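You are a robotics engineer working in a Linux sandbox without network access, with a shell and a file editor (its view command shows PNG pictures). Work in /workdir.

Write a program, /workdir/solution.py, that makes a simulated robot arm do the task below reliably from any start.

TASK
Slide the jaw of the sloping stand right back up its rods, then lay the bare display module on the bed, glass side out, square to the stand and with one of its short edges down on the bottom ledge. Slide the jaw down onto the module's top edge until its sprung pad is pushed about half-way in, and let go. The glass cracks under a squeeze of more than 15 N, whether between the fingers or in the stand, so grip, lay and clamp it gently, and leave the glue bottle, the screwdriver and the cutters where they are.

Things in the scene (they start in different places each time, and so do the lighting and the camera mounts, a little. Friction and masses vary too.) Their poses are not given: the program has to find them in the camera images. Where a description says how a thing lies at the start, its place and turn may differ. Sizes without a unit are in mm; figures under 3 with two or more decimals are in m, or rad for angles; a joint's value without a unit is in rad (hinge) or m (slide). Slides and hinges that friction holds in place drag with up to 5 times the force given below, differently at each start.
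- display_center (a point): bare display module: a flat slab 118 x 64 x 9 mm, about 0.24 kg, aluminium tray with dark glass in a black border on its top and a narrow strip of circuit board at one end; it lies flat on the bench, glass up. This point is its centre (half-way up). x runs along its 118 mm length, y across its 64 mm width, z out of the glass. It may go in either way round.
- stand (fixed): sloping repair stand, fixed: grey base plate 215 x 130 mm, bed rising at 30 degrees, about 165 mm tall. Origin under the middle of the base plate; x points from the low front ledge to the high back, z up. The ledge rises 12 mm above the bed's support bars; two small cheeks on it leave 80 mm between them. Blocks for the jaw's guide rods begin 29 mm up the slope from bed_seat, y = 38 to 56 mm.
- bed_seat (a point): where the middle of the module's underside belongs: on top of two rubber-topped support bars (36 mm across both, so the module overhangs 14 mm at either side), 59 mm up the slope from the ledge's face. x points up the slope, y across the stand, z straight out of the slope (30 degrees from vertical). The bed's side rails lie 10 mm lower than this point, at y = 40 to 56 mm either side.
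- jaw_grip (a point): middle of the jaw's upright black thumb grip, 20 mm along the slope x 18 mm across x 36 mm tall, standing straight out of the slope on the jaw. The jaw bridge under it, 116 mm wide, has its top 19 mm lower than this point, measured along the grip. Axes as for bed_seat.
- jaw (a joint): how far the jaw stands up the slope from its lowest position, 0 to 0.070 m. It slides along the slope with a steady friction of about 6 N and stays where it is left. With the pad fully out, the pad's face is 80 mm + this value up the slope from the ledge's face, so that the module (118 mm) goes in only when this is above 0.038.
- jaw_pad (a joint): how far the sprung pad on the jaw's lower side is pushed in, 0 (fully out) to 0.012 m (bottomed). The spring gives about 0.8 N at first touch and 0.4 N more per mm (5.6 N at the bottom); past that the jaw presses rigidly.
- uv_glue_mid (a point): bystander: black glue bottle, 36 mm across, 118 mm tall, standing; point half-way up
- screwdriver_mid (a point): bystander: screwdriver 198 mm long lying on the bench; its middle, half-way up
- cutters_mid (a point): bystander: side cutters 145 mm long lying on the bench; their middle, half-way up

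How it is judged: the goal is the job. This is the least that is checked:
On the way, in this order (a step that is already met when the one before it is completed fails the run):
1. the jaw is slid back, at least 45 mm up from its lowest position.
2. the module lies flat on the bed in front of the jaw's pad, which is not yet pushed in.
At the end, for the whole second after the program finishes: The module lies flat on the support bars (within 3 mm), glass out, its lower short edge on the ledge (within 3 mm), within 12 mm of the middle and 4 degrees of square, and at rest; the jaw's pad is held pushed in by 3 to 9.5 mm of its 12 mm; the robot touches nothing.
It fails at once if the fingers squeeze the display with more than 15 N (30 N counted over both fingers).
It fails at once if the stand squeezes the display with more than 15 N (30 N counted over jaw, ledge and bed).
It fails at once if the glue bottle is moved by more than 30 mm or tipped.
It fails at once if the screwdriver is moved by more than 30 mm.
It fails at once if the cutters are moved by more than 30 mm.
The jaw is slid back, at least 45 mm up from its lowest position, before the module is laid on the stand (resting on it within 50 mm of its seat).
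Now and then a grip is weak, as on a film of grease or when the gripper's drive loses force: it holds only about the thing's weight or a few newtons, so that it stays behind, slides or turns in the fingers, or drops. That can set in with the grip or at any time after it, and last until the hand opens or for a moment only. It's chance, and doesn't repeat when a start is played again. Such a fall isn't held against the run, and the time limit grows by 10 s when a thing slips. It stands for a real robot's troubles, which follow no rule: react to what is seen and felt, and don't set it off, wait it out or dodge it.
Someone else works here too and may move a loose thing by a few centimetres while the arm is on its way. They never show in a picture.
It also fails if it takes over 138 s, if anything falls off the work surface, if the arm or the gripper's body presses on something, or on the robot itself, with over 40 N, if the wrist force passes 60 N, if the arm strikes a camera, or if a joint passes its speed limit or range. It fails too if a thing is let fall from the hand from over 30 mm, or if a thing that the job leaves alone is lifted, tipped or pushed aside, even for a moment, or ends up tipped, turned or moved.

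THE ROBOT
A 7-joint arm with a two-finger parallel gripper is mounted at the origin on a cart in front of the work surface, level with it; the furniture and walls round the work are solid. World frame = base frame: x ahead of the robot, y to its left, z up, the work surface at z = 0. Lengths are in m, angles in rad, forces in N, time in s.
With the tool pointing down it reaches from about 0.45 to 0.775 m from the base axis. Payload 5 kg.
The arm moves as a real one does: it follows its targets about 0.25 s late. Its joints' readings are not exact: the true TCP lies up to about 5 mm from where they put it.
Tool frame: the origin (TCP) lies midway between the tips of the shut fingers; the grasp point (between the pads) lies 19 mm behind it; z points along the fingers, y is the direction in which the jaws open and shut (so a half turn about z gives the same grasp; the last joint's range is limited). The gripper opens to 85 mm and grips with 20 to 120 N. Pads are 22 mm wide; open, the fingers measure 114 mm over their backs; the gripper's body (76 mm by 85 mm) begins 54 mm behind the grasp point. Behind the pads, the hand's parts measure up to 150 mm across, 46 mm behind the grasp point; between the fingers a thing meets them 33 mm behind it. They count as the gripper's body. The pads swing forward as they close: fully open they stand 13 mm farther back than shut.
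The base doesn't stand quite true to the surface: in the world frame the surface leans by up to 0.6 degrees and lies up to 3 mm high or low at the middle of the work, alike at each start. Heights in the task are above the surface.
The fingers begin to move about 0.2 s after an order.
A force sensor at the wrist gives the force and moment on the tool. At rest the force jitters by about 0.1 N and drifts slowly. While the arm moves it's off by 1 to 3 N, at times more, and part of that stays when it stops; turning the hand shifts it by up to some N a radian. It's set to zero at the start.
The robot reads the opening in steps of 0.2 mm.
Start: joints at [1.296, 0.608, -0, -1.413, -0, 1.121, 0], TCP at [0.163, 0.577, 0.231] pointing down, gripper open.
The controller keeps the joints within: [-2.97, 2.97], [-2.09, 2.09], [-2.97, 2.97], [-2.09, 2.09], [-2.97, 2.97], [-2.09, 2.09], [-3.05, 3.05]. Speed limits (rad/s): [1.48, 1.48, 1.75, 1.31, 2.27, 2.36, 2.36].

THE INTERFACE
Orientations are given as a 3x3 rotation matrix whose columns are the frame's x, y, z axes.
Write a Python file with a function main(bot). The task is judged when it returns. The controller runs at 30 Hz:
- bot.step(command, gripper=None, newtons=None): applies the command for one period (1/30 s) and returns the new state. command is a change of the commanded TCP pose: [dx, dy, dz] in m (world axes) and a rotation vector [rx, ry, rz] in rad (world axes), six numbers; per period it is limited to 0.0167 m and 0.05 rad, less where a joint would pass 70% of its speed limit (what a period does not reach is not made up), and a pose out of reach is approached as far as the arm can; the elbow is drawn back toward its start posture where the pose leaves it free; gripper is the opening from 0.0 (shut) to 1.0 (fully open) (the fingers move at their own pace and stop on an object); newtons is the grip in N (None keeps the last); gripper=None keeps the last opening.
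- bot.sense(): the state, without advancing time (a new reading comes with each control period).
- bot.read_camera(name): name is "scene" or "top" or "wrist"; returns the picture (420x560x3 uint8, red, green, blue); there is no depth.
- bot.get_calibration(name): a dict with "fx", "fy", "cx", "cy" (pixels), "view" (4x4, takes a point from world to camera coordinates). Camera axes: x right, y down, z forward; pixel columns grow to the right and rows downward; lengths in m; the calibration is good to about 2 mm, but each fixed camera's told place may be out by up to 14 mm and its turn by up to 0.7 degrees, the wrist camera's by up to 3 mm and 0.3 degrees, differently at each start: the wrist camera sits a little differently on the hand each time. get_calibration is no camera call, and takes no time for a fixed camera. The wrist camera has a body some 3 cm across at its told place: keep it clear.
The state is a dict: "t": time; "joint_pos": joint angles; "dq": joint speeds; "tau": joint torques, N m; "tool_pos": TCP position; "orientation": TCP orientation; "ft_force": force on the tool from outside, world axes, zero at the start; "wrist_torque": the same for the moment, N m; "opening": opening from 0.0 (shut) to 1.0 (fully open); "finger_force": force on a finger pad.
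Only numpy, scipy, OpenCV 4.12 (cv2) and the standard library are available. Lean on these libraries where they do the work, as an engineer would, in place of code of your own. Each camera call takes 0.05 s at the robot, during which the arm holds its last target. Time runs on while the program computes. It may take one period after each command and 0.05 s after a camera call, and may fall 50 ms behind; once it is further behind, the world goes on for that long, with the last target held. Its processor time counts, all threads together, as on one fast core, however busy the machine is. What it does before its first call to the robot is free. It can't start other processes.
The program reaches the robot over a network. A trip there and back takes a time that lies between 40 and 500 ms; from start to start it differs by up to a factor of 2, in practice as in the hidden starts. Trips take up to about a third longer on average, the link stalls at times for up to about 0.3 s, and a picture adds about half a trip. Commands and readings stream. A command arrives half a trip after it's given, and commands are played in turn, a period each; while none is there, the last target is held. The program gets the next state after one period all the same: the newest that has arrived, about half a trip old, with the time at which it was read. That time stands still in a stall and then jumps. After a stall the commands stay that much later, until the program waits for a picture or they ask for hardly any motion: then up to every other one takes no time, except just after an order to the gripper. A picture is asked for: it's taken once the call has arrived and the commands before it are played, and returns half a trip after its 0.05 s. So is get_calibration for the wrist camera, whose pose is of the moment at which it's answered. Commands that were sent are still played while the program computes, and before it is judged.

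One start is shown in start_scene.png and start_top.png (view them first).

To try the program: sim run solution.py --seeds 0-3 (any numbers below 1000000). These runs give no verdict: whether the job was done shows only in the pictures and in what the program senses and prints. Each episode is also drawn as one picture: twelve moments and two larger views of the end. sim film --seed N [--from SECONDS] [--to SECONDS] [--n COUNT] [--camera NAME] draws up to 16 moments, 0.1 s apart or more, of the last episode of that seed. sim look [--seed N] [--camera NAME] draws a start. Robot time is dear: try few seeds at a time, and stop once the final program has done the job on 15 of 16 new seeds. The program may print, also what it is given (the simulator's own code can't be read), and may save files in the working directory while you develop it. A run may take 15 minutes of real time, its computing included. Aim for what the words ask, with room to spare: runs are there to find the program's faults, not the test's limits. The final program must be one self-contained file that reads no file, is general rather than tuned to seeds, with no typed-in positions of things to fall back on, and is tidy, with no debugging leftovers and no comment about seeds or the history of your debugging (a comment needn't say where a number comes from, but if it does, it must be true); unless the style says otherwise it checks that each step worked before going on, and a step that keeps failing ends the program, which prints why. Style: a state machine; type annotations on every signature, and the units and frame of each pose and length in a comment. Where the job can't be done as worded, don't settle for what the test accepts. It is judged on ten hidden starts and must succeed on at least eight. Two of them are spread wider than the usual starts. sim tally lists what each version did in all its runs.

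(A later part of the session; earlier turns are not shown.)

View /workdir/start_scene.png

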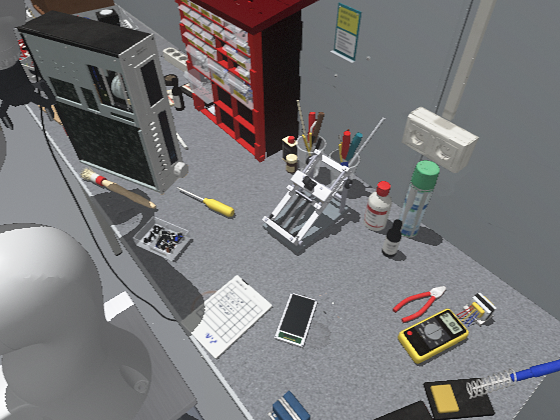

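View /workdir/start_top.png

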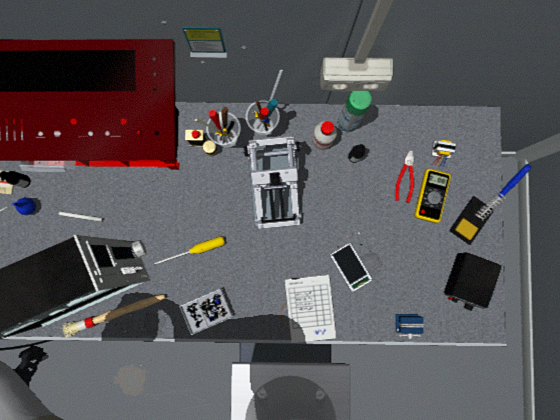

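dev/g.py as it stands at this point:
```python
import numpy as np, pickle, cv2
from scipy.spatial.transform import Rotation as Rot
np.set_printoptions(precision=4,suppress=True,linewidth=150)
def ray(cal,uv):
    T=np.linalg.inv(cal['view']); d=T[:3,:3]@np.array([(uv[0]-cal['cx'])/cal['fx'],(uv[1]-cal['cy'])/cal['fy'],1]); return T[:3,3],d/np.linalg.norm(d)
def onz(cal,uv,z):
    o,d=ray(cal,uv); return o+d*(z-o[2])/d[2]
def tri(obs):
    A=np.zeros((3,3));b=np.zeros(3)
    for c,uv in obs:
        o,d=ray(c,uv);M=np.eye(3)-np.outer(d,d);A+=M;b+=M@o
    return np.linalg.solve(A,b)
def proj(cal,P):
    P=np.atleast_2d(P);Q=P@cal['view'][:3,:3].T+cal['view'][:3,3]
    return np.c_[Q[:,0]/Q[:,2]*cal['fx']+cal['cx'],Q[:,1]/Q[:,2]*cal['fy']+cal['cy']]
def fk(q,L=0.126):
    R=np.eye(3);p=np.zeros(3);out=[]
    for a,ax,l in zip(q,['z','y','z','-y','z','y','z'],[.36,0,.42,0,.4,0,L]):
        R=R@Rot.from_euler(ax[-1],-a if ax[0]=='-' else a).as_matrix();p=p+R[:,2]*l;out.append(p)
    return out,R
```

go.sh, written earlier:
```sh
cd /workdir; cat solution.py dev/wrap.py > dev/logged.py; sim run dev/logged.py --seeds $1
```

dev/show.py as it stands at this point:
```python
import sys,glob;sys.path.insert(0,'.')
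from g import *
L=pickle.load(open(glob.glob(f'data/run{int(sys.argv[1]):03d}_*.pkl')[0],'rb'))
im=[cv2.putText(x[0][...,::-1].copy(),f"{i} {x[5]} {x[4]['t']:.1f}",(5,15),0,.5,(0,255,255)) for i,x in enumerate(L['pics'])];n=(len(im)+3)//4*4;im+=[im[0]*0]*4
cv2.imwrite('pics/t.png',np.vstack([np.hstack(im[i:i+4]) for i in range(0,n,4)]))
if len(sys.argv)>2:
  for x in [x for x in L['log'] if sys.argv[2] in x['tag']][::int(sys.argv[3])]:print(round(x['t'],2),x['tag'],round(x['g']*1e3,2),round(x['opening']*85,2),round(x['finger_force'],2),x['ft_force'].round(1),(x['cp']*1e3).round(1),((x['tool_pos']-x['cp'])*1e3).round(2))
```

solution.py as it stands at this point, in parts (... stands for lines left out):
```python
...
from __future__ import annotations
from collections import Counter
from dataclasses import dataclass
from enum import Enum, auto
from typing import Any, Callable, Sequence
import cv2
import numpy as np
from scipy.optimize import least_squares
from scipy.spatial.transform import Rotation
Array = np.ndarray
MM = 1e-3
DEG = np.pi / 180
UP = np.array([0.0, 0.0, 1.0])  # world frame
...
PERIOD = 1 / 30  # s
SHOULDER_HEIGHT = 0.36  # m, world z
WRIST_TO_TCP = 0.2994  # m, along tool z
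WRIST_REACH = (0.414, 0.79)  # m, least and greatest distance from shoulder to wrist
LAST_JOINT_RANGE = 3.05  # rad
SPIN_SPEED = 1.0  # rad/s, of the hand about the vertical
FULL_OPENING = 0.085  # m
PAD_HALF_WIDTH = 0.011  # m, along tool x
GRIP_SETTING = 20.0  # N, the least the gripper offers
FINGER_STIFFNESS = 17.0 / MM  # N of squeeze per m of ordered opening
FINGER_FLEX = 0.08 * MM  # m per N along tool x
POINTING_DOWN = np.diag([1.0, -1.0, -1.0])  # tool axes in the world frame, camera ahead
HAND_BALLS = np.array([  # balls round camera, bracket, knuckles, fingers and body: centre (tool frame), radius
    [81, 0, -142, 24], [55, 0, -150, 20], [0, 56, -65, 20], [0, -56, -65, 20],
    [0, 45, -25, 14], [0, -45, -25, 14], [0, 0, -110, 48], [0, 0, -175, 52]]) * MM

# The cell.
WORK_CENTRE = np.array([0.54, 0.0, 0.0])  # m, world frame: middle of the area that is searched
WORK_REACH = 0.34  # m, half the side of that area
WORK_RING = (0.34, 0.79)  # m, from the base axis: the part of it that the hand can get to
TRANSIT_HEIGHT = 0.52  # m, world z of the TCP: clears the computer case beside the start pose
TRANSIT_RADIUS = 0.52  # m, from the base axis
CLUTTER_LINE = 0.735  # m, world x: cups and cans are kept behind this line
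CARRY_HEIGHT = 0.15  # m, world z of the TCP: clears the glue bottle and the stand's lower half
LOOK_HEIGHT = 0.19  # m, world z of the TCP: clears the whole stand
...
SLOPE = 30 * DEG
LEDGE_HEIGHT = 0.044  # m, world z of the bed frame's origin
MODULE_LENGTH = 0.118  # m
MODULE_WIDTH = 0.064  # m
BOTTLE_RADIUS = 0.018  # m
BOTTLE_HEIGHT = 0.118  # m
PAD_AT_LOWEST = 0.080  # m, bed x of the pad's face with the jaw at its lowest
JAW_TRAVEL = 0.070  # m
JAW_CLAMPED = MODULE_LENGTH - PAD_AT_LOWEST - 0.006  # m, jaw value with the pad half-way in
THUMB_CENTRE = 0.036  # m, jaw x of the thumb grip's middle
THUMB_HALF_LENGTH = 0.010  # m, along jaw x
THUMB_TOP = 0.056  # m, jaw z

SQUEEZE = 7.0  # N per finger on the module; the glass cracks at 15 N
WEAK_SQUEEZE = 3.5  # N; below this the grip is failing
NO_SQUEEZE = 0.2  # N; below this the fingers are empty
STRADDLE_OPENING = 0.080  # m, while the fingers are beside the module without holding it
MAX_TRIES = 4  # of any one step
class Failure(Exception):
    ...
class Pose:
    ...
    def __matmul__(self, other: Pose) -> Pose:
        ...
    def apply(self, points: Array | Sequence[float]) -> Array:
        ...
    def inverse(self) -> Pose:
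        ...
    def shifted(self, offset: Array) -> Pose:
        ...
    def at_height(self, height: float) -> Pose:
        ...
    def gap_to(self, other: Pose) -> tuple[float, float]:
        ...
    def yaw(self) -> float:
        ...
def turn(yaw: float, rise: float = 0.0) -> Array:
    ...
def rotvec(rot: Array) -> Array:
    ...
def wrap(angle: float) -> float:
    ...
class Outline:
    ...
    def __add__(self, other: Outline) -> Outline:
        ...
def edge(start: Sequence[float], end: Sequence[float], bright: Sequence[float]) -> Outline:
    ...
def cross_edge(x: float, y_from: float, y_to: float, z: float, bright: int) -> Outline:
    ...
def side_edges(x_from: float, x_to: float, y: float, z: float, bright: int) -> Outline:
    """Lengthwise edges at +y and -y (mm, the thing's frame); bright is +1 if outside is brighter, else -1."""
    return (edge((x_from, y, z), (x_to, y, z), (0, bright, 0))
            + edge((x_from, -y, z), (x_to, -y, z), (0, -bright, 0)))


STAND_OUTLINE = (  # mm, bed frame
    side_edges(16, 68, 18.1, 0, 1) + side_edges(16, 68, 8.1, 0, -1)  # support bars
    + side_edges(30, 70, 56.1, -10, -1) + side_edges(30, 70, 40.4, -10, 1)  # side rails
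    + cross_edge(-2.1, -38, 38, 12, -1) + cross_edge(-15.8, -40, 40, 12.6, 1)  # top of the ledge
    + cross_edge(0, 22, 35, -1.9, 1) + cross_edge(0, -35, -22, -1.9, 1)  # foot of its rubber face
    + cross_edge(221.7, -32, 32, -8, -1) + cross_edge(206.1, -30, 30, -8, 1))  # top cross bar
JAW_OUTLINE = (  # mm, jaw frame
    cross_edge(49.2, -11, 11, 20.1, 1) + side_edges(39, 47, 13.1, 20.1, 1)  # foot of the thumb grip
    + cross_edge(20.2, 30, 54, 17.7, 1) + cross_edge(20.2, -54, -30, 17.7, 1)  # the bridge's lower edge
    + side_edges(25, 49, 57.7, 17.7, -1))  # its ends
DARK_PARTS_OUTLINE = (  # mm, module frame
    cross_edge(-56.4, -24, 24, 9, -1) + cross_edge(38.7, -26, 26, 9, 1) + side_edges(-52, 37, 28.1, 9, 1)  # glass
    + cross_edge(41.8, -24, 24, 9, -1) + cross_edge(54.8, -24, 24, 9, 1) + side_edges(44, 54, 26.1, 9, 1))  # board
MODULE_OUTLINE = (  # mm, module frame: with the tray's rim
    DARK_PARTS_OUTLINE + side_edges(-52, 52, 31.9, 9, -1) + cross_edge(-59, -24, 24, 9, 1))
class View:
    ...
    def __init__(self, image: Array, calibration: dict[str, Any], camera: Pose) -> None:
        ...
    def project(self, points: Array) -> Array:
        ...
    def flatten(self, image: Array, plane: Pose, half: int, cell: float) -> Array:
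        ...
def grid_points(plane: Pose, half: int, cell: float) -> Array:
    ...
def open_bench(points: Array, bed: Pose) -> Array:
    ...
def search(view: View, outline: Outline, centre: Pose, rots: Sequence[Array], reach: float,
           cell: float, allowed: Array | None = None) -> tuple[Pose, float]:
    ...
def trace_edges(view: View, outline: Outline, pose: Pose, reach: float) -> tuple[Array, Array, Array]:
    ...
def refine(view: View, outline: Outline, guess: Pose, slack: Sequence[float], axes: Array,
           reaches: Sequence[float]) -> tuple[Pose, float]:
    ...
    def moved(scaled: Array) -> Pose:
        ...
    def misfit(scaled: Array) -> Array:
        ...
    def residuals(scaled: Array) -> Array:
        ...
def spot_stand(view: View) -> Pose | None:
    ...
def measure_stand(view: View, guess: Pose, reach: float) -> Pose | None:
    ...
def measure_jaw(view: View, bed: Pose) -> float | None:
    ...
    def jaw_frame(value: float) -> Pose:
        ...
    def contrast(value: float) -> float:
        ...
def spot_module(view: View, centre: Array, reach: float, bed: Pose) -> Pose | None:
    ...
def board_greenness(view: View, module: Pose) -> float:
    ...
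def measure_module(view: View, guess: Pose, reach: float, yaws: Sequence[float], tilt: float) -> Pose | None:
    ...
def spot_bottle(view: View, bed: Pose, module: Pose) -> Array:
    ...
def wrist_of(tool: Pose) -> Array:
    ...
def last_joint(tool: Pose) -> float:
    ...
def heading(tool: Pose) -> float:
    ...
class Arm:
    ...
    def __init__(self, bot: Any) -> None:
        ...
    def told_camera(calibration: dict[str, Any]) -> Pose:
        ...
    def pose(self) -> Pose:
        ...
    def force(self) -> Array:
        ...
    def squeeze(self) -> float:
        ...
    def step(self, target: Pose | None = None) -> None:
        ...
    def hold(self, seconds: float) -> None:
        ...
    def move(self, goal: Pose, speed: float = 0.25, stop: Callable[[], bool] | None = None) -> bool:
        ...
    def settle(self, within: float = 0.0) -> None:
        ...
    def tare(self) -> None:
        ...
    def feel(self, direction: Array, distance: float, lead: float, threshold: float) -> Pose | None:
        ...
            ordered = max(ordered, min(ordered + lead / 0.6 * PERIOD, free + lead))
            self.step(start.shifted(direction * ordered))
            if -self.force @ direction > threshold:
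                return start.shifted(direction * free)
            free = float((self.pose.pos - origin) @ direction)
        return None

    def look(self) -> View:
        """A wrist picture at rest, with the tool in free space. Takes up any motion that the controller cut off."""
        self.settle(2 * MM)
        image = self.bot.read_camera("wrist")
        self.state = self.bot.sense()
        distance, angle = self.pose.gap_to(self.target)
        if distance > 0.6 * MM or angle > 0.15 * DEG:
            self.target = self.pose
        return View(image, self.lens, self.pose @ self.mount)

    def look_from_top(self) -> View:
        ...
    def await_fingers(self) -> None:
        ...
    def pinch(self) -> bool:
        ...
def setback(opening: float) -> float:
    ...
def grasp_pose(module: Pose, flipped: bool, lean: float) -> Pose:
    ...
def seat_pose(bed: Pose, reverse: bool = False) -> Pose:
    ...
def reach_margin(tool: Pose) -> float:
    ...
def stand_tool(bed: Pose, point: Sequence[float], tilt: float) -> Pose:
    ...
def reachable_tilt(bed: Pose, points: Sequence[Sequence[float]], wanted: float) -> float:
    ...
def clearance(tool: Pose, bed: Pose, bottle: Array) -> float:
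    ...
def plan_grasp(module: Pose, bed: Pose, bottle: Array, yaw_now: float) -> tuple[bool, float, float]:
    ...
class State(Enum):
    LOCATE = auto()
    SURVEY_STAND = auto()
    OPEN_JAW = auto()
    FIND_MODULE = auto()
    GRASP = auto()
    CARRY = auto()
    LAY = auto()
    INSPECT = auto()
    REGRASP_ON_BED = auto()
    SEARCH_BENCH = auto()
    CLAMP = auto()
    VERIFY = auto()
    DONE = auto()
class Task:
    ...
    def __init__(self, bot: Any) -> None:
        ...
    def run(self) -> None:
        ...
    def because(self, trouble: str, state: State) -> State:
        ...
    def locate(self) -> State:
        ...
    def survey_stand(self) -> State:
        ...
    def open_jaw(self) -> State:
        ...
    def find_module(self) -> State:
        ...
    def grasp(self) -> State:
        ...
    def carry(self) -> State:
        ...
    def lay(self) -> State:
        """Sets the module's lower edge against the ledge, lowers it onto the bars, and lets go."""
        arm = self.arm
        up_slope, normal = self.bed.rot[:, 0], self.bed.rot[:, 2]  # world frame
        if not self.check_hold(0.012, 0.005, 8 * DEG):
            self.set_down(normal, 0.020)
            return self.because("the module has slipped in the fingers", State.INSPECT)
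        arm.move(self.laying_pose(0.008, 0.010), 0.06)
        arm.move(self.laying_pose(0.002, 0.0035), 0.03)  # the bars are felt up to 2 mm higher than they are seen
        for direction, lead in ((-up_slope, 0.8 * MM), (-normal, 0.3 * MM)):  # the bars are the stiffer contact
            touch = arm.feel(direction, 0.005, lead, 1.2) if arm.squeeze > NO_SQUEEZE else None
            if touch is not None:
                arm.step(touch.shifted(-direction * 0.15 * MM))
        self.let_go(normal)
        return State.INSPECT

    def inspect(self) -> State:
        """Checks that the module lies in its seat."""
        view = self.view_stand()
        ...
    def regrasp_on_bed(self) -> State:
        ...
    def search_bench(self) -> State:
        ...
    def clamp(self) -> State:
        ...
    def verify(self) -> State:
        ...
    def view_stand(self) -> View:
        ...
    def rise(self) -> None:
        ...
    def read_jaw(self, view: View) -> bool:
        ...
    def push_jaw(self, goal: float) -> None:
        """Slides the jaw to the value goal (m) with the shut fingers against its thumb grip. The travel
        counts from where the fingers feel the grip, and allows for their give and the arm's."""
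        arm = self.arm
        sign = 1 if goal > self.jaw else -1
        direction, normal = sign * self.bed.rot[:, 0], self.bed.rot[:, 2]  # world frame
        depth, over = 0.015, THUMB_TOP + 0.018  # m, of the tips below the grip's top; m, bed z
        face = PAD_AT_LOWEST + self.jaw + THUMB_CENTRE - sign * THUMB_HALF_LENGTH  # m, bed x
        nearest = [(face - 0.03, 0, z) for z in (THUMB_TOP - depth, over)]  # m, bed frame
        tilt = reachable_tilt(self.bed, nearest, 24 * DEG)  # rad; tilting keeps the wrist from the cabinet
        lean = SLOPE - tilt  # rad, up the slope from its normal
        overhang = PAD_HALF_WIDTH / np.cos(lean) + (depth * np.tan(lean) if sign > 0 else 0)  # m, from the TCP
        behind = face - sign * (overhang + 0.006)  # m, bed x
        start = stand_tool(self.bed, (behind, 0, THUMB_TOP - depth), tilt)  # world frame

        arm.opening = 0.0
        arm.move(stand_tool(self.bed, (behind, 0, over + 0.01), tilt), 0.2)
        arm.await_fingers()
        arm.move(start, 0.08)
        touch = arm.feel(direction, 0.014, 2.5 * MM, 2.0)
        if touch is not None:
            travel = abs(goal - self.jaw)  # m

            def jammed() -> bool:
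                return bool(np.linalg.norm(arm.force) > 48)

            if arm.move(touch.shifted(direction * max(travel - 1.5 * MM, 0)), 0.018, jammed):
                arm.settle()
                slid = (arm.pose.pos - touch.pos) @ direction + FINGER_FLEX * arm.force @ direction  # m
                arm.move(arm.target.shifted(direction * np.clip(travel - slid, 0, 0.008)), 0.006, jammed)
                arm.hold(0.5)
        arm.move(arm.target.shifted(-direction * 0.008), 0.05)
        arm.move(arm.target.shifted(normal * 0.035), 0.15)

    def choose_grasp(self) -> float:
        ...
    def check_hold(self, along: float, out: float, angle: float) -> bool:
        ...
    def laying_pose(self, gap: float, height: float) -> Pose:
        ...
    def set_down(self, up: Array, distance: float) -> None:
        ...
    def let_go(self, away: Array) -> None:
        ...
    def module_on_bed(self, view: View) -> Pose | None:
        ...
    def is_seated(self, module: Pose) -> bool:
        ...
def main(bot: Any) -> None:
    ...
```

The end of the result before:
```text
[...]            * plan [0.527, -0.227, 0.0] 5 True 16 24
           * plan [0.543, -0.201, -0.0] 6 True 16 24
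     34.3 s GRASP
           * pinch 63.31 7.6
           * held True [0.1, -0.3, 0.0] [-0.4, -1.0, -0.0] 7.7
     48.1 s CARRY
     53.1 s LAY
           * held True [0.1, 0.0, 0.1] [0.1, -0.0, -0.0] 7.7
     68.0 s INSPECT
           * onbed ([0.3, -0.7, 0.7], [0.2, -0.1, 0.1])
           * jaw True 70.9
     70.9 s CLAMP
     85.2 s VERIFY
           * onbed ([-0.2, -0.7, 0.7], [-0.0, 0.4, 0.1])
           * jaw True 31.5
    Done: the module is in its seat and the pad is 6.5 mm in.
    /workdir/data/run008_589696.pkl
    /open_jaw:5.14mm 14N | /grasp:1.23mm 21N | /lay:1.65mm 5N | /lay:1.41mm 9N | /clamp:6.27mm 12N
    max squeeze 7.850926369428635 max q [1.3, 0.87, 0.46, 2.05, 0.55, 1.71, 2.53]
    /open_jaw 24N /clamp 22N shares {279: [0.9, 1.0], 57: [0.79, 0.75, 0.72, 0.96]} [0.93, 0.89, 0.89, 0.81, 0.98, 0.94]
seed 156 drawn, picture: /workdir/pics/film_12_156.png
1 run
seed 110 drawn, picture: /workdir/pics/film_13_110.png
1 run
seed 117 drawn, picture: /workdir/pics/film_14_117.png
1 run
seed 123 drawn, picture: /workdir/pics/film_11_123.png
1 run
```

```bash
cd /workdir; cat > dev/t4.py <<'E'
import sys,glob;sys.path.insert(0,'.')
from g import *
from solution import *
for f in sorted(glob.glob('data/run*.pkl'))[int(sys.argv[1]):]:
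  L=pickle.load(open(f,'rb'));s=L['pics'][1][4];R=turn(Pose(s['tool_pos'],s['orientation']).yaw,SLOPE)
  for t,sg in(('/open_jaw',1),('/clamp',-1)):
    f0=[x for x in L['log'] if x['tag']==t+'/feel'];z=np.mean([x['ft_force'] for x in f0[18:24]],0)
    G=[x for x in L['log'] if x['tag']==t and x['t']>f0[-1]['t']];u=np.array([x['tool_pos']@R[:,0]*sg for x in G])*1e3;k=u.argmax()+1
    F=np.array([(x['ft_force']-z)@R for x in G])[:k];u=u[:k]-u[k-1]
    print(t[:6],' '.join(f"{d}:{-sg*F[np.abs(u-d)<w,0].mean():.1f}" if (np.abs(u-d)<w).any() else '-' for d,w in[(-25,3),(-15,3),(-10,1.5),(-8,1),(-7,.5),(-6,.5),(-5,.5),(-4,.5),(-3,.5),(-2,.5),(-1,.3),(-.5,.2),(0,.1)]),'side',F[-1,1:].round(0))
E
python3 dev/t4.py 2
```

View /workdir/pics/film_13_110.png

```text
/open_ -25:11.3 -15:11.1 -10:11.2 -8:11.3 -7:11.3 -6:11.0 -5:11.1 -4:11.1 -3:11.1 -2:11.1 -1:11.0 -0.5:11.2 0:11.2 side [-2. 20.]
/clamp -25:-0.9 -15:-0.4 -10:-0.3 -8:-1.3 - -6:-0.5 -5:-0.8 - -3:-1.0 -2:-0.6 -1:-0.8 -0.5:-0.2 0:-0.3 side [-0. -0.]
/open_ -25:14.0 -15:14.0 -10:13.7 -8:13.7 -7:13.8 -6:13.9 -5:13.7 -4:13.9 -3:13.7 -2:13.8 -1:13.6 -0.5:13.9 0:13.8 side [-2. 14.]
/clamp -25:-0.0 -15:0.2 -10:0.2 -8:0.3 - -6:0.1 - -4:0.4 -3:-0.3 -2:-0.2 -1:-0.3 -0.5:-0.1 0:-0.4 side [0. 0.]
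/open_ -25:13.8 -15:13.5 -10:13.8 -8:13.8 -7:13.9 -6:13.4 -5:13.6 -4:13.8 -3:14.1 -2:14.0 -1:14.0 -0.5:13.9 0:14.0 side [-3. 21.]
/clamp -25:0.1 -15:-0.2 -10:0.4 -8:-0.3 - -6:-0.3 - -4:-0.2 - -2:0.4 -1:0.6 -0.5:0.5 0:0.9 side [ 0. -0.]
/open_ -25:12.5 -15:12.5 -10:12.6 -8:12.4 -7:12.3 -6:12.4 -5:12.3 -4:12.3 -3:12.4 -2:12.2 -1:12.2 -0.5:12.5 0:12.4 side [-4. 21.]
/clamp -25:0.2 - -10:0.1 -8:-0.3 -7:-0.3 -6:0.1 -5:0.3 -4:0.3 - -2:0.2 -1:0.1 -0.5:-0.1 0:-0.1 side [-0.  0.]
/open_ -25:13.9 -15:13.9 -10:13.9 -8:13.7 -7:13.8 -6:13.9 -5:13.7 -4:14.0 -3:14.0 -2:13.8 -1:14.0 -0.5:13.9 0:15.2 side [-2. 14.]
/clamp -25:10.8 -15:10.8 -10:10.3 -8:10.3 -7:11.1 -6:12.2 -5:12.4 -4:13.0 -3:13.4 -2:13.9 -1:14.0 -0.5:14.4 0:14.6 side [ -0. -14.]
/open_ -25:14.0 -15:14.0 -10:14.1 -8:14.0 -7:14.1 -6:13.8 -5:13.8 -4:13.9 -3:14.2 -2:14.0 -1:14.3 -0.5:14.1 0:15.1 side [-3. 20.]
/clamp -25:10.8 -15:10.7 -10:10.8 -8:10.7 -7:11.5 -6:12.1 -5:12.4 -4:12.9 -3:13.3 -2:13.8 -1:14.1 -0.5:14.6 0:14.7 side [  1. -15.]
/open_ -25:14.0 -15:13.8 -10:14.0 -8:14.0 -7:13.9 -6:13.9 -5:13.6 -4:13.7 -3:13.6 -2:13.5 -1:13.8 -0.5:13.6 0:14.6 side [-2. 19.]
/clamp -25:10.7 -15:10.7 -10:10.7 -8:10.8 -7:11.5 -6:12.2 -5:12.4 -4:13.0 -3:13.3 -2:13.7 -1:14.1 -0.5:14.5 0:14.6 side [  0. -16.]
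/open_ -25:14.1 -15:14.0 -10:14.1 -8:14.1 -7:14.1 -6:14.0 -5:14.0 -4:14.0 -3:14.0 -2:14.3 - -0.5:13.8 0:13.9 side [-4. 18.]
/clamp -25:10.8 -15:10.9 -10:10.7 -8:11.0 -7:11.8 -6:12.7 -5:12.9 -4:13.3 -3:13.4 -2:13.6 -1:14.3 -0.5:14.7 0:14.8 side [  1. -12.]
```

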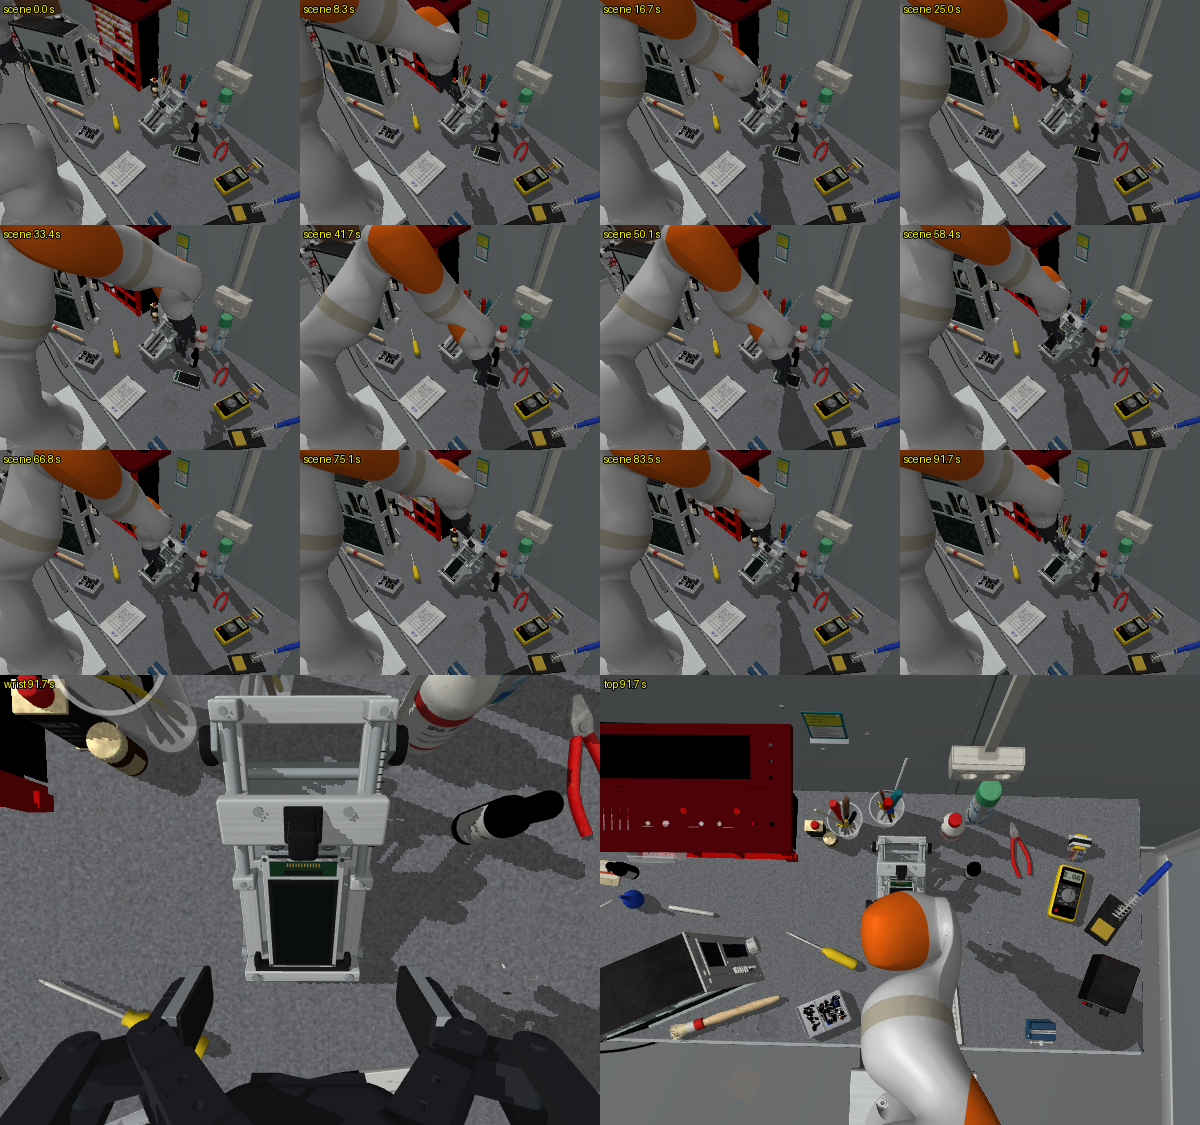

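```bash
cd /workdir; python3 - <<'E'
s=open('solution.py').read()
def R(a,b):
    global s
    assert a in s,a
    s=s.replace(a,b)
def B(a,b,new):
    global s
    i=s.index(a);j=s.index(b,i);s=s[:i]+new+s[j:]
R("cross_edge(49.2,","cross_edge(49.8,");R("20.2, 30, 54","20.8, 30, 54");R("20.2, -54","20.8, -54");R("THUMB_CENTRE = 0.036","THUMB_CENTRE = 0.0365")
R("FINGER_FLEX = 0.08 * MM  # m per N along tool x\n","FINGER_FLEX = 0.04 * MM  # m per N along tool x\nYIELD_RATE = 0.02 * MM  # m/s per N of sideways force while pushing\nJAM_FORCE = 46.0  # N: above the jaw's worst friction, below the wrist's limit\n")
R("    def look(self)",'''    def push(self, direction: Array, distance: float, speed: float) -> bool:
        """Advances by distance (m) along direction (world frame) at speed (m/s), giving way to sideways force.
        Returns False if it met a jam."""
        steps = int(np.ceil(distance / speed / PERIOD))
        for _ in range(steps):
            sideways = self.force - direction * (self.force @ direction)  # N, world frame
            self.step(self.target.shifted(direction * distance / steps + sideways * YIELD_RATE * PERIOD))
            if np.linalg.norm(self.force) > JAM_FORCE:
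                return False
        return True

    def look(self)''')
B("        if touch is not None:\n            travel","        arm.move(arm.target.shifted(-direction * 0.008)",'''        travel = abs(goal - self.jaw)  # m
        if touch is not None and arm.push(direction, travel - 1.5 * MM - (arm.target.pos - touch.pos) @ direction, 0.018):
            arm.settle()
            slid = (arm.pose.pos - touch.pos + FINGER_FLEX * arm.force) @ direction  # m
            arm.push(direction, min(travel - slid, 0.008), 0.006)
            arm.hold(0.6)
''')
R('''        if touch is not None and arm.push(direction, travel - 1.5 * MM - (arm.target.pos - touch.pos) @ direction, 0.018):
            arm.settle()
            slid = (arm.pose.pos - touch.pos + FINGER_FLEX * arm.force) @ direction  # m
            arm.push(direction, min(travel - slid, 0.008), 0.006)
            arm.hold(0.6)
''','''        if touch is not None:
            arm.step(touch)
            if arm.push(direction, travel - 1.5 * MM, 0.018):
                arm.settle()
                slid = (arm.pose.pos - touch.pos + FINGER_FLEX * arm.force) @ direction  # m
                arm.push(direction, min(travel - slid, 0.008), 0.006)
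                arm.hold(0.6)
''')
open('solution.py','w').write(s)
E
for s in 6-7 8-9 10-11; do bash dev/go.sh $s > /tmp/o$s & done; wait; cat /tmp/o6-7 /tmp/o8-9 /tmp/o10-11 | grep -v ' s [A-Z]*$' ; python3 dev/t4.py 10
python3 - <<'E'
import pickle,glob,cv2,numpy as np
r=[]
for n in (7,9):
  L=pickle.load(open(glob.glob(f'data/run{n:03d}_*')[0],'rb'));a,b=L['pics'][2][0],L['pics'][-1][0];r.append(np.hstack([a,b,cv2.absdiff(a,b)*2])[...,::-1])
cv2.imwrite('pics/t.png',np.vstack(r))
E
```

View /workdir/pics/t.png

```text
seed 6: ran (87.16 s, 1.46 s of it while the program computed)
  peaks (forces smoothed over 0.04 s; joint_speed as a share of its limit): {'wrist_N': 18.97, 'joint_speed': 0.46}
  printed:
      5.6 s SURVEY_STAND
           * jaw True 21.4
           * bed [0.4473, 0.0792, 0.0468] -3.4 [29.87, -0.03]
     11.2 s OPEN_JAW
           * jaw True 70.2
     27.0 s FIND_MODULE
           * plan [0.41, -0.223, 0.0] -125 True 20 27
           * plan [0.41, -0.223, 0.003] -124 True 20 27
           * pinch 63.31 7.3
           * held True [0.1, 0.6, -0.0] [0.6, -0.2, 0.1] 7.4
           * held True [0.0, 0.1, 0.2] [-0.0, 0.0, -0.0] 7.4
           * onbed ([0.1, 0.0, 0.9], [0.0, -0.1, 0.1])
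           * jaw True 70.2
           * onbed ([-0.3, -0.1, 0.8], [-0.1, 0.6, 0.1])
           * jaw True 31.8
    Done: the module is in its seat and the pad is 6.2 mm in.
    /workdir/data/run014_779955.pkl
    /open_jaw:5.93mm 14N | /grasp:6.25mm 16N | /lay:1.68mm 6N | /lay:1.49mm 9N | /clamp:6.76mm 12N
    max squeeze 7.652284651994705 max q [1.3, 0.86, 0.46, 2.04, 0.39, 1.7, 1.09]
    /open_jaw 19N /clamp 18N shares {279: [0.95, 0.96], 57: [1.0, 0.82, 0.82, 1.0]} [0.96, 0.91, 0.9, 0.79, 0.96, 0.96]
seed 7: ran (86.66 s, 1.48 s of it while the program computed)
  peaks (forces smoothed over 0.04 s; joint_speed as a share of its limit): {'wrist_N': 21.73, 'joint_speed': 0.49}
  printed:
      5.7 s SURVEY_STAND
           * jaw True 20.0
           * bed [0.5067, 0.0804, 0.0463] -0.3 [29.85, -0.13]
     11.0 s OPEN_JAW
           * jaw True 69.9
     26.8 s FIND_MODULE
           * plan [0.552, -0.137, 0.0] -30 True 16 23
           * plan [0.55, -0.14, 0.003] -28 True 20 19
           * pinch 63.32 7.5
           * held True [0.2, -1.1, -0.1] [0.0, -1.1, 0.0] 7.6
           * held True [0.2, -0.0, 0.1] [-0.1, -0.2, -0.1] 7.6
           * onbed ([0.6, -0.4, 1.2], [0.3, 0.0, 0.0])
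           * jaw True 69.9
           * onbed ([-0.1, -0.4, 1.0], [0.2, 0.6, 0.1])
           * jaw True 32.1
    Done: the module is in its seat and the pad is 5.9 mm in.
    /workdir/data/run013_777878.pkl
    /open_jaw:6.43mm 15N | /grasp:5.48mm 22N | /lay:1.61mm 5N | /lay:1.69mm 5N | /clamp:5.76mm 12N
    max squeeze 7.780302911996841 max q [1.3, 0.84, 0.46, 1.97, 0.38, 1.71, 2.78]
    /open_jaw 21N /clamp 18N shares {279: [0.98, 0.97], 57: [1.0, 0.89, 0.88, 1.0]} [0.93, 0.78, 0.81, 0.83, 0.97, 0.98]
seed 6 drawn, picture: /workdir/pics/film_18_6.png
seed 7 drawn, picture: /workdir/pics/film_18_7.png
2 run
seed 8: ran (83.46 s, 1.74 s of it while the program computed)
  peaks (forces smoothed over 0.04 s; joint_speed as a share of its limit): {'wrist_N': 16.25, 'joint_speed': 0.45}; upsets: ['display was moved 16 mm at 29.7 s']
  printed:
      5.3 s SURVEY_STAND
           * jaw True 19.1
           * bed [0.4345, 0.133, 0.0451] 9.8 [30.06, -0.18]
     10.1 s OPEN_JAW
           * jaw True 70.1
     24.7 s FIND_MODULE
           * plan [0.442, -0.259, 0.0] -150 True 20 25
           * plan [0.446, -0.262, 0.002] -151 True 20 25
            the module has moved
     31.7 s FIND_MODULE
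           * plan [0.446, -0.262, 0.002] -151 True 20 25
           * plan [0.454, -0.249, 0.002] -151 True 20 25
           * pinch 63.31 7.5
           * held True [0.2, -1.3, 0.1] [0.6, 0.2, -0.1] 7.5
           * held True [0.2, 0.0, 0.1] [0.2, -0.2, -0.0] 7.5
           * onbed ([0.0, -0.5, 0.5], [0.1, -0.2, 0.1])
           * jaw True 70.1
           * onbed ([-0.5, -0.6, 0.4], [0.2, 0.3, 0.1])
           * jaw True 32.0
    Done: the module is in its seat and the pad is 6.0 mm in.
    /workdir/data/run012_773850.pkl
    /open_jaw:6.66mm 14N | /grasp:5.13mm 13N | /lay:1.88mm 4N | /lay:1.76mm 9N | /clamp:5.47mm 12N
    max squeeze 7.711322754621506 max q [1.3, 0.96, 0.41, 2.04, 0.21, 1.7, 0.83]
    /open_jaw 17N /clamp 16N shares {279: [0.99, 0.98], 57: [1.0, 0.98, 0.98, 1.0]} [0.91, 0.87, 0.93, 0.84, 0.86, 0.83, 0.97, 0.97]
seed 9: ran (74.78 s, 1.38 s of it while the program computed)
  peaks (forces smoothed over 0.04 s; joint_speed as a share of its limit): {'wrist_N': 20.0, 'joint_speed': 0.42}; upsets: ['display was moved 22 mm at 27.2 s']
  printed:
      5.5 s SURVEY_STAND
           * jaw True 15.3
           * bed [0.5101, 0.045, 0.0465] 9.5 [29.87, -0.16]
     10.3 s OPEN_JAW
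           * jaw True 70.0
     24.9 s FIND_MODULE
           * plan [0.573, -0.172, 0.0] -40 False 14 34
           * plan [0.555, -0.184, 0.002] -40 False 16 53
           * pinch 63.31 7.7
           * held True [-0.2, -0.9, 0.1] [0.1, -0.8, 0.1] 7.8
           * held True [0.2, 0.0, 0.3] [0.1, -0.1, -0.1] 7.8
           * onbed ([0.8, -0.6, 0.9], [-0.3, -0.9, 0.2])
           * jaw True 70.1
           * onbed ([0.5, -0.6, 0.9], [-0.2, -0.7, 0.2])
           * jaw True 31.7
    Done: the module is in its seat and the pad is 6.3 mm in.
    /workdir/data/run011_770971.pkl
    /open_jaw:5.92mm 16N | /grasp:4.76mm 16N | /lay:1.37mm 5N | /lay:0.82mm 3N | /clamp:6.78mm 12N
    max squeeze 8.003522604703903 max q [1.3, 1.07, 0.47, 1.99, 0.17, 1.71, 0.31]
    /open_jaw 20N /clamp 17N shares {279: [0.93, 0.95], 57: [1.0, 0.81, 0.81, 1.0]} [1.0, 0.97, 0.97, 0.87, 0.94, 0.95]
seed 8 drawn, picture: /workdir/pics/film_17_8.png
seed 9 drawn, picture: /workdir/pics/film_17_9.png
2 run
seed 10: ran (79.41 s, 1.44 s of it while the program computed)
  peaks (forces smoothed over 0.04 s; joint_speed as a share of its limit): {'wrist_N': 17.87, 'joint_speed': 0.45}
  printed:
      5.5 s SURVEY_STAND
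           * jaw True 11.1
           * bed [0.4446, 0.1155, 0.0429] -10.6 [30.01, 0.06]
     10.3 s OPEN_JAW
           * jaw True 69.8
     25.9 s FIND_MODULE
           * plan [0.4, -0.254, 0.0] -140 True 18 23
           * plan [0.4, -0.259, 0.0] -137 True 18 23
           * pinch 63.32 7.3
           * held True [0.3, -2.2, -0.2] [0.5, -0.1, -0.1] 7.4
           * held True [0.0, 0.1, 0.1] [0.2, -0.0, -0.0] 7.4
           * onbed ([0.2, 0.1, 1.0], [0.1, 0.2, -0.0])
           * jaw True 69.8
           * onbed ([-0.2, 0.0, 0.9], [0.1, 0.6, -0.0])
           * jaw True 32.1
    Done: the module is in its seat and the pad is 5.9 mm in.
    /workdir/data/run010_766666.pkl
    /open_jaw:7.76mm 15N | /grasp:3.5mm 17N | /lay:2.02mm 6N | /lay:1.51mm 11N | /clamp:3.8mm 11N
    max squeeze 7.610371559858322 max q [1.3, 0.87, 0.41, 2.04, 0.3, 1.7, 1.02]
    /open_jaw 18N /clamp 17N shares {279: [0.99, 0.97], 57: [0.98, 0.88, 0.89, 0.98]} [0.95, 0.92, 0.91, 0.81, 0.93, 0.98]
seed 11: ran (80.16 s, 1.38 s of it while the program computed)
  peaks (forces smoothed over 0.04 s; joint_speed as a share of its limit): {'wrist_N': 20.77, 'joint_speed': 0.43}
  printed:
      5.6 s SURVEY_STAND
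           * jaw True 3.1
           * bed [0.5253, 0.0711, 0.0444] -14.5 [30.03, -0.04]
     10.7 s OPEN_JAW
           * jaw True 70.1
     27.4 s FIND_MODULE
           * plan [0.598, -0.229, 0.0] -15 False 4 27
           * plan [0.599, -0.231, 0.001] -15 False 4 26
           * pinch 63.31 8.1
           * held True [-0.1, -0.5, 0.1] [-0.2, -0.4, 0.0] 8.2
           * held True [-0.2, -0.0, 0.0] [-0.3, 0.3, 0.0] 8.2
           * onbed ([0.1, -1.1, 0.0], [-0.2, -0.3, 0.1])
           * jaw True 70.2
           * onbed ([0.3, -1.1, 0.3], [-0.2, -0.4, 0.0])
           * jaw True 31.8
    Done: the module is in its seat and the pad is 6.2 mm in.
    /workdir/data/run015_782144.pkl
    /open_jaw:8.57mm 15N | /grasp:2.66mm 22N | /lay:1.61mm 6N | /lay:2.5mm 12N | /clamp:3.78mm 12N
    max squeeze 8.428285270929337 max q [1.3, 1.06, 0.47, 2.0, 0.2, 1.71, 0.68]
    /open_jaw 19N /clamp 17N shares {279: [0.9, 1.0], 57: [1.0, 0.96, 0.96, 1.0]} [1.0, 0.96, 0.96, 0.82, 0.92, 0.91]
seed 10 drawn, picture: /workdir/pics/film_20_10.png
seed 11 drawn, picture: /workdir/pics/film_20_11.png
2 run
/open_ -25:14.2 -15:14.1 -10:14.0 -8:14.2 -7:14.4 -6:14.1 -5:14.0 -4:14.1 -3:13.9 -2:14.1 -1:14.3 -0.5:14.2 0:14.1 side [-3.  9.]
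/clamp -25:10.6 -15:10.4 -10:10.5 -8:10.3 -7:10.5 -6:11.1 -5:11.9 -4:11.9 -3:12.4 -2:13.0 -1:13.2 -0.5:13.3 0:13.6 side [ 0. -9.]
/open_ -25:13.7 -15:13.7 -10:13.9 -8:13.6 -7:13.7 -6:13.7 -5:13.7 -4:13.8 -3:13.8 -2:13.8 -1:13.9 -0.5:13.7 0:16.1 side [-1. 11.]
/clamp -25:10.7 -15:10.8 -10:10.6 -8:10.6 -7:10.8 -6:11.0 -5:11.8 -4:12.3 -3:12.7 -2:13.1 -1:13.3 -0.5:13.6 0:13.8 side [ 1. -9.]
/open_ -25:13.8 -15:14.0 -10:13.6 -8:13.7 -7:13.8 -6:13.6 -5:13.8 -4:14.1 -3:14.2 -2:14.0 -1:13.9 -0.5:14.1 0:14.0 side [-1.  7.]
/clamp -25:10.4 -15:10.6 -10:10.3 -8:10.5 -7:10.7 -6:10.5 -5:11.8 -4:12.2 -3:12.5 -2:13.0 -1:13.0 -0.5:13.3 0:13.5 side [ 0. -6.]
/open_ -25:13.5 -15:13.7 -10:13.7 -8:13.9 -7:13.9 -6:13.4 -5:13.6 -4:13.6 -3:13.6 -2:13.7 -1:13.7 -0.5:14.0 0:14.3 side [-2. 11.]
/clamp -25:10.8 -15:11.0 -10:10.8 -8:10.9 -7:11.0 -6:11.4 -5:12.2 -4:12.7 -3:13.3 -2:13.7 -1:14.0 -0.5:13.9 0:14.4 side [  1. -10.]
/open_ -25:13.9 -15:13.8 -10:13.7 -8:13.6 -7:13.7 -6:13.6 -5:13.6 -4:13.5 -3:13.7 -2:13.7 -1:13.7 -0.5:13.7 0:14.3 side [-2. 10.]
/clamp -25:11.0 -15:10.7 -10:10.8 -8:10.7 -7:10.7 -6:11.5 -5:12.1 -4:12.7 -3:13.1 -2:13.6 -1:13.7 -0.5:13.9 0:14.3 side [  1. -10.]
/open_ -25:14.2 -15:14.1 -10:14.3 -8:14.4 -7:14.2 -6:14.1 -5:13.8 -4:13.8 -3:13.8 -2:14.2 -1:14.1 -0.5:14.0 0:14.2 side [-3.  9.]
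/clamp -25:10.9 -15:11.0 -10:11.2 -8:11.1 -7:11.1 -6:11.6 -5:12.6 -4:13.0 -3:13.0 -2:13.4 -1:14.0 -0.5:14.2 0:14.6 side [ 1. -9.]
```

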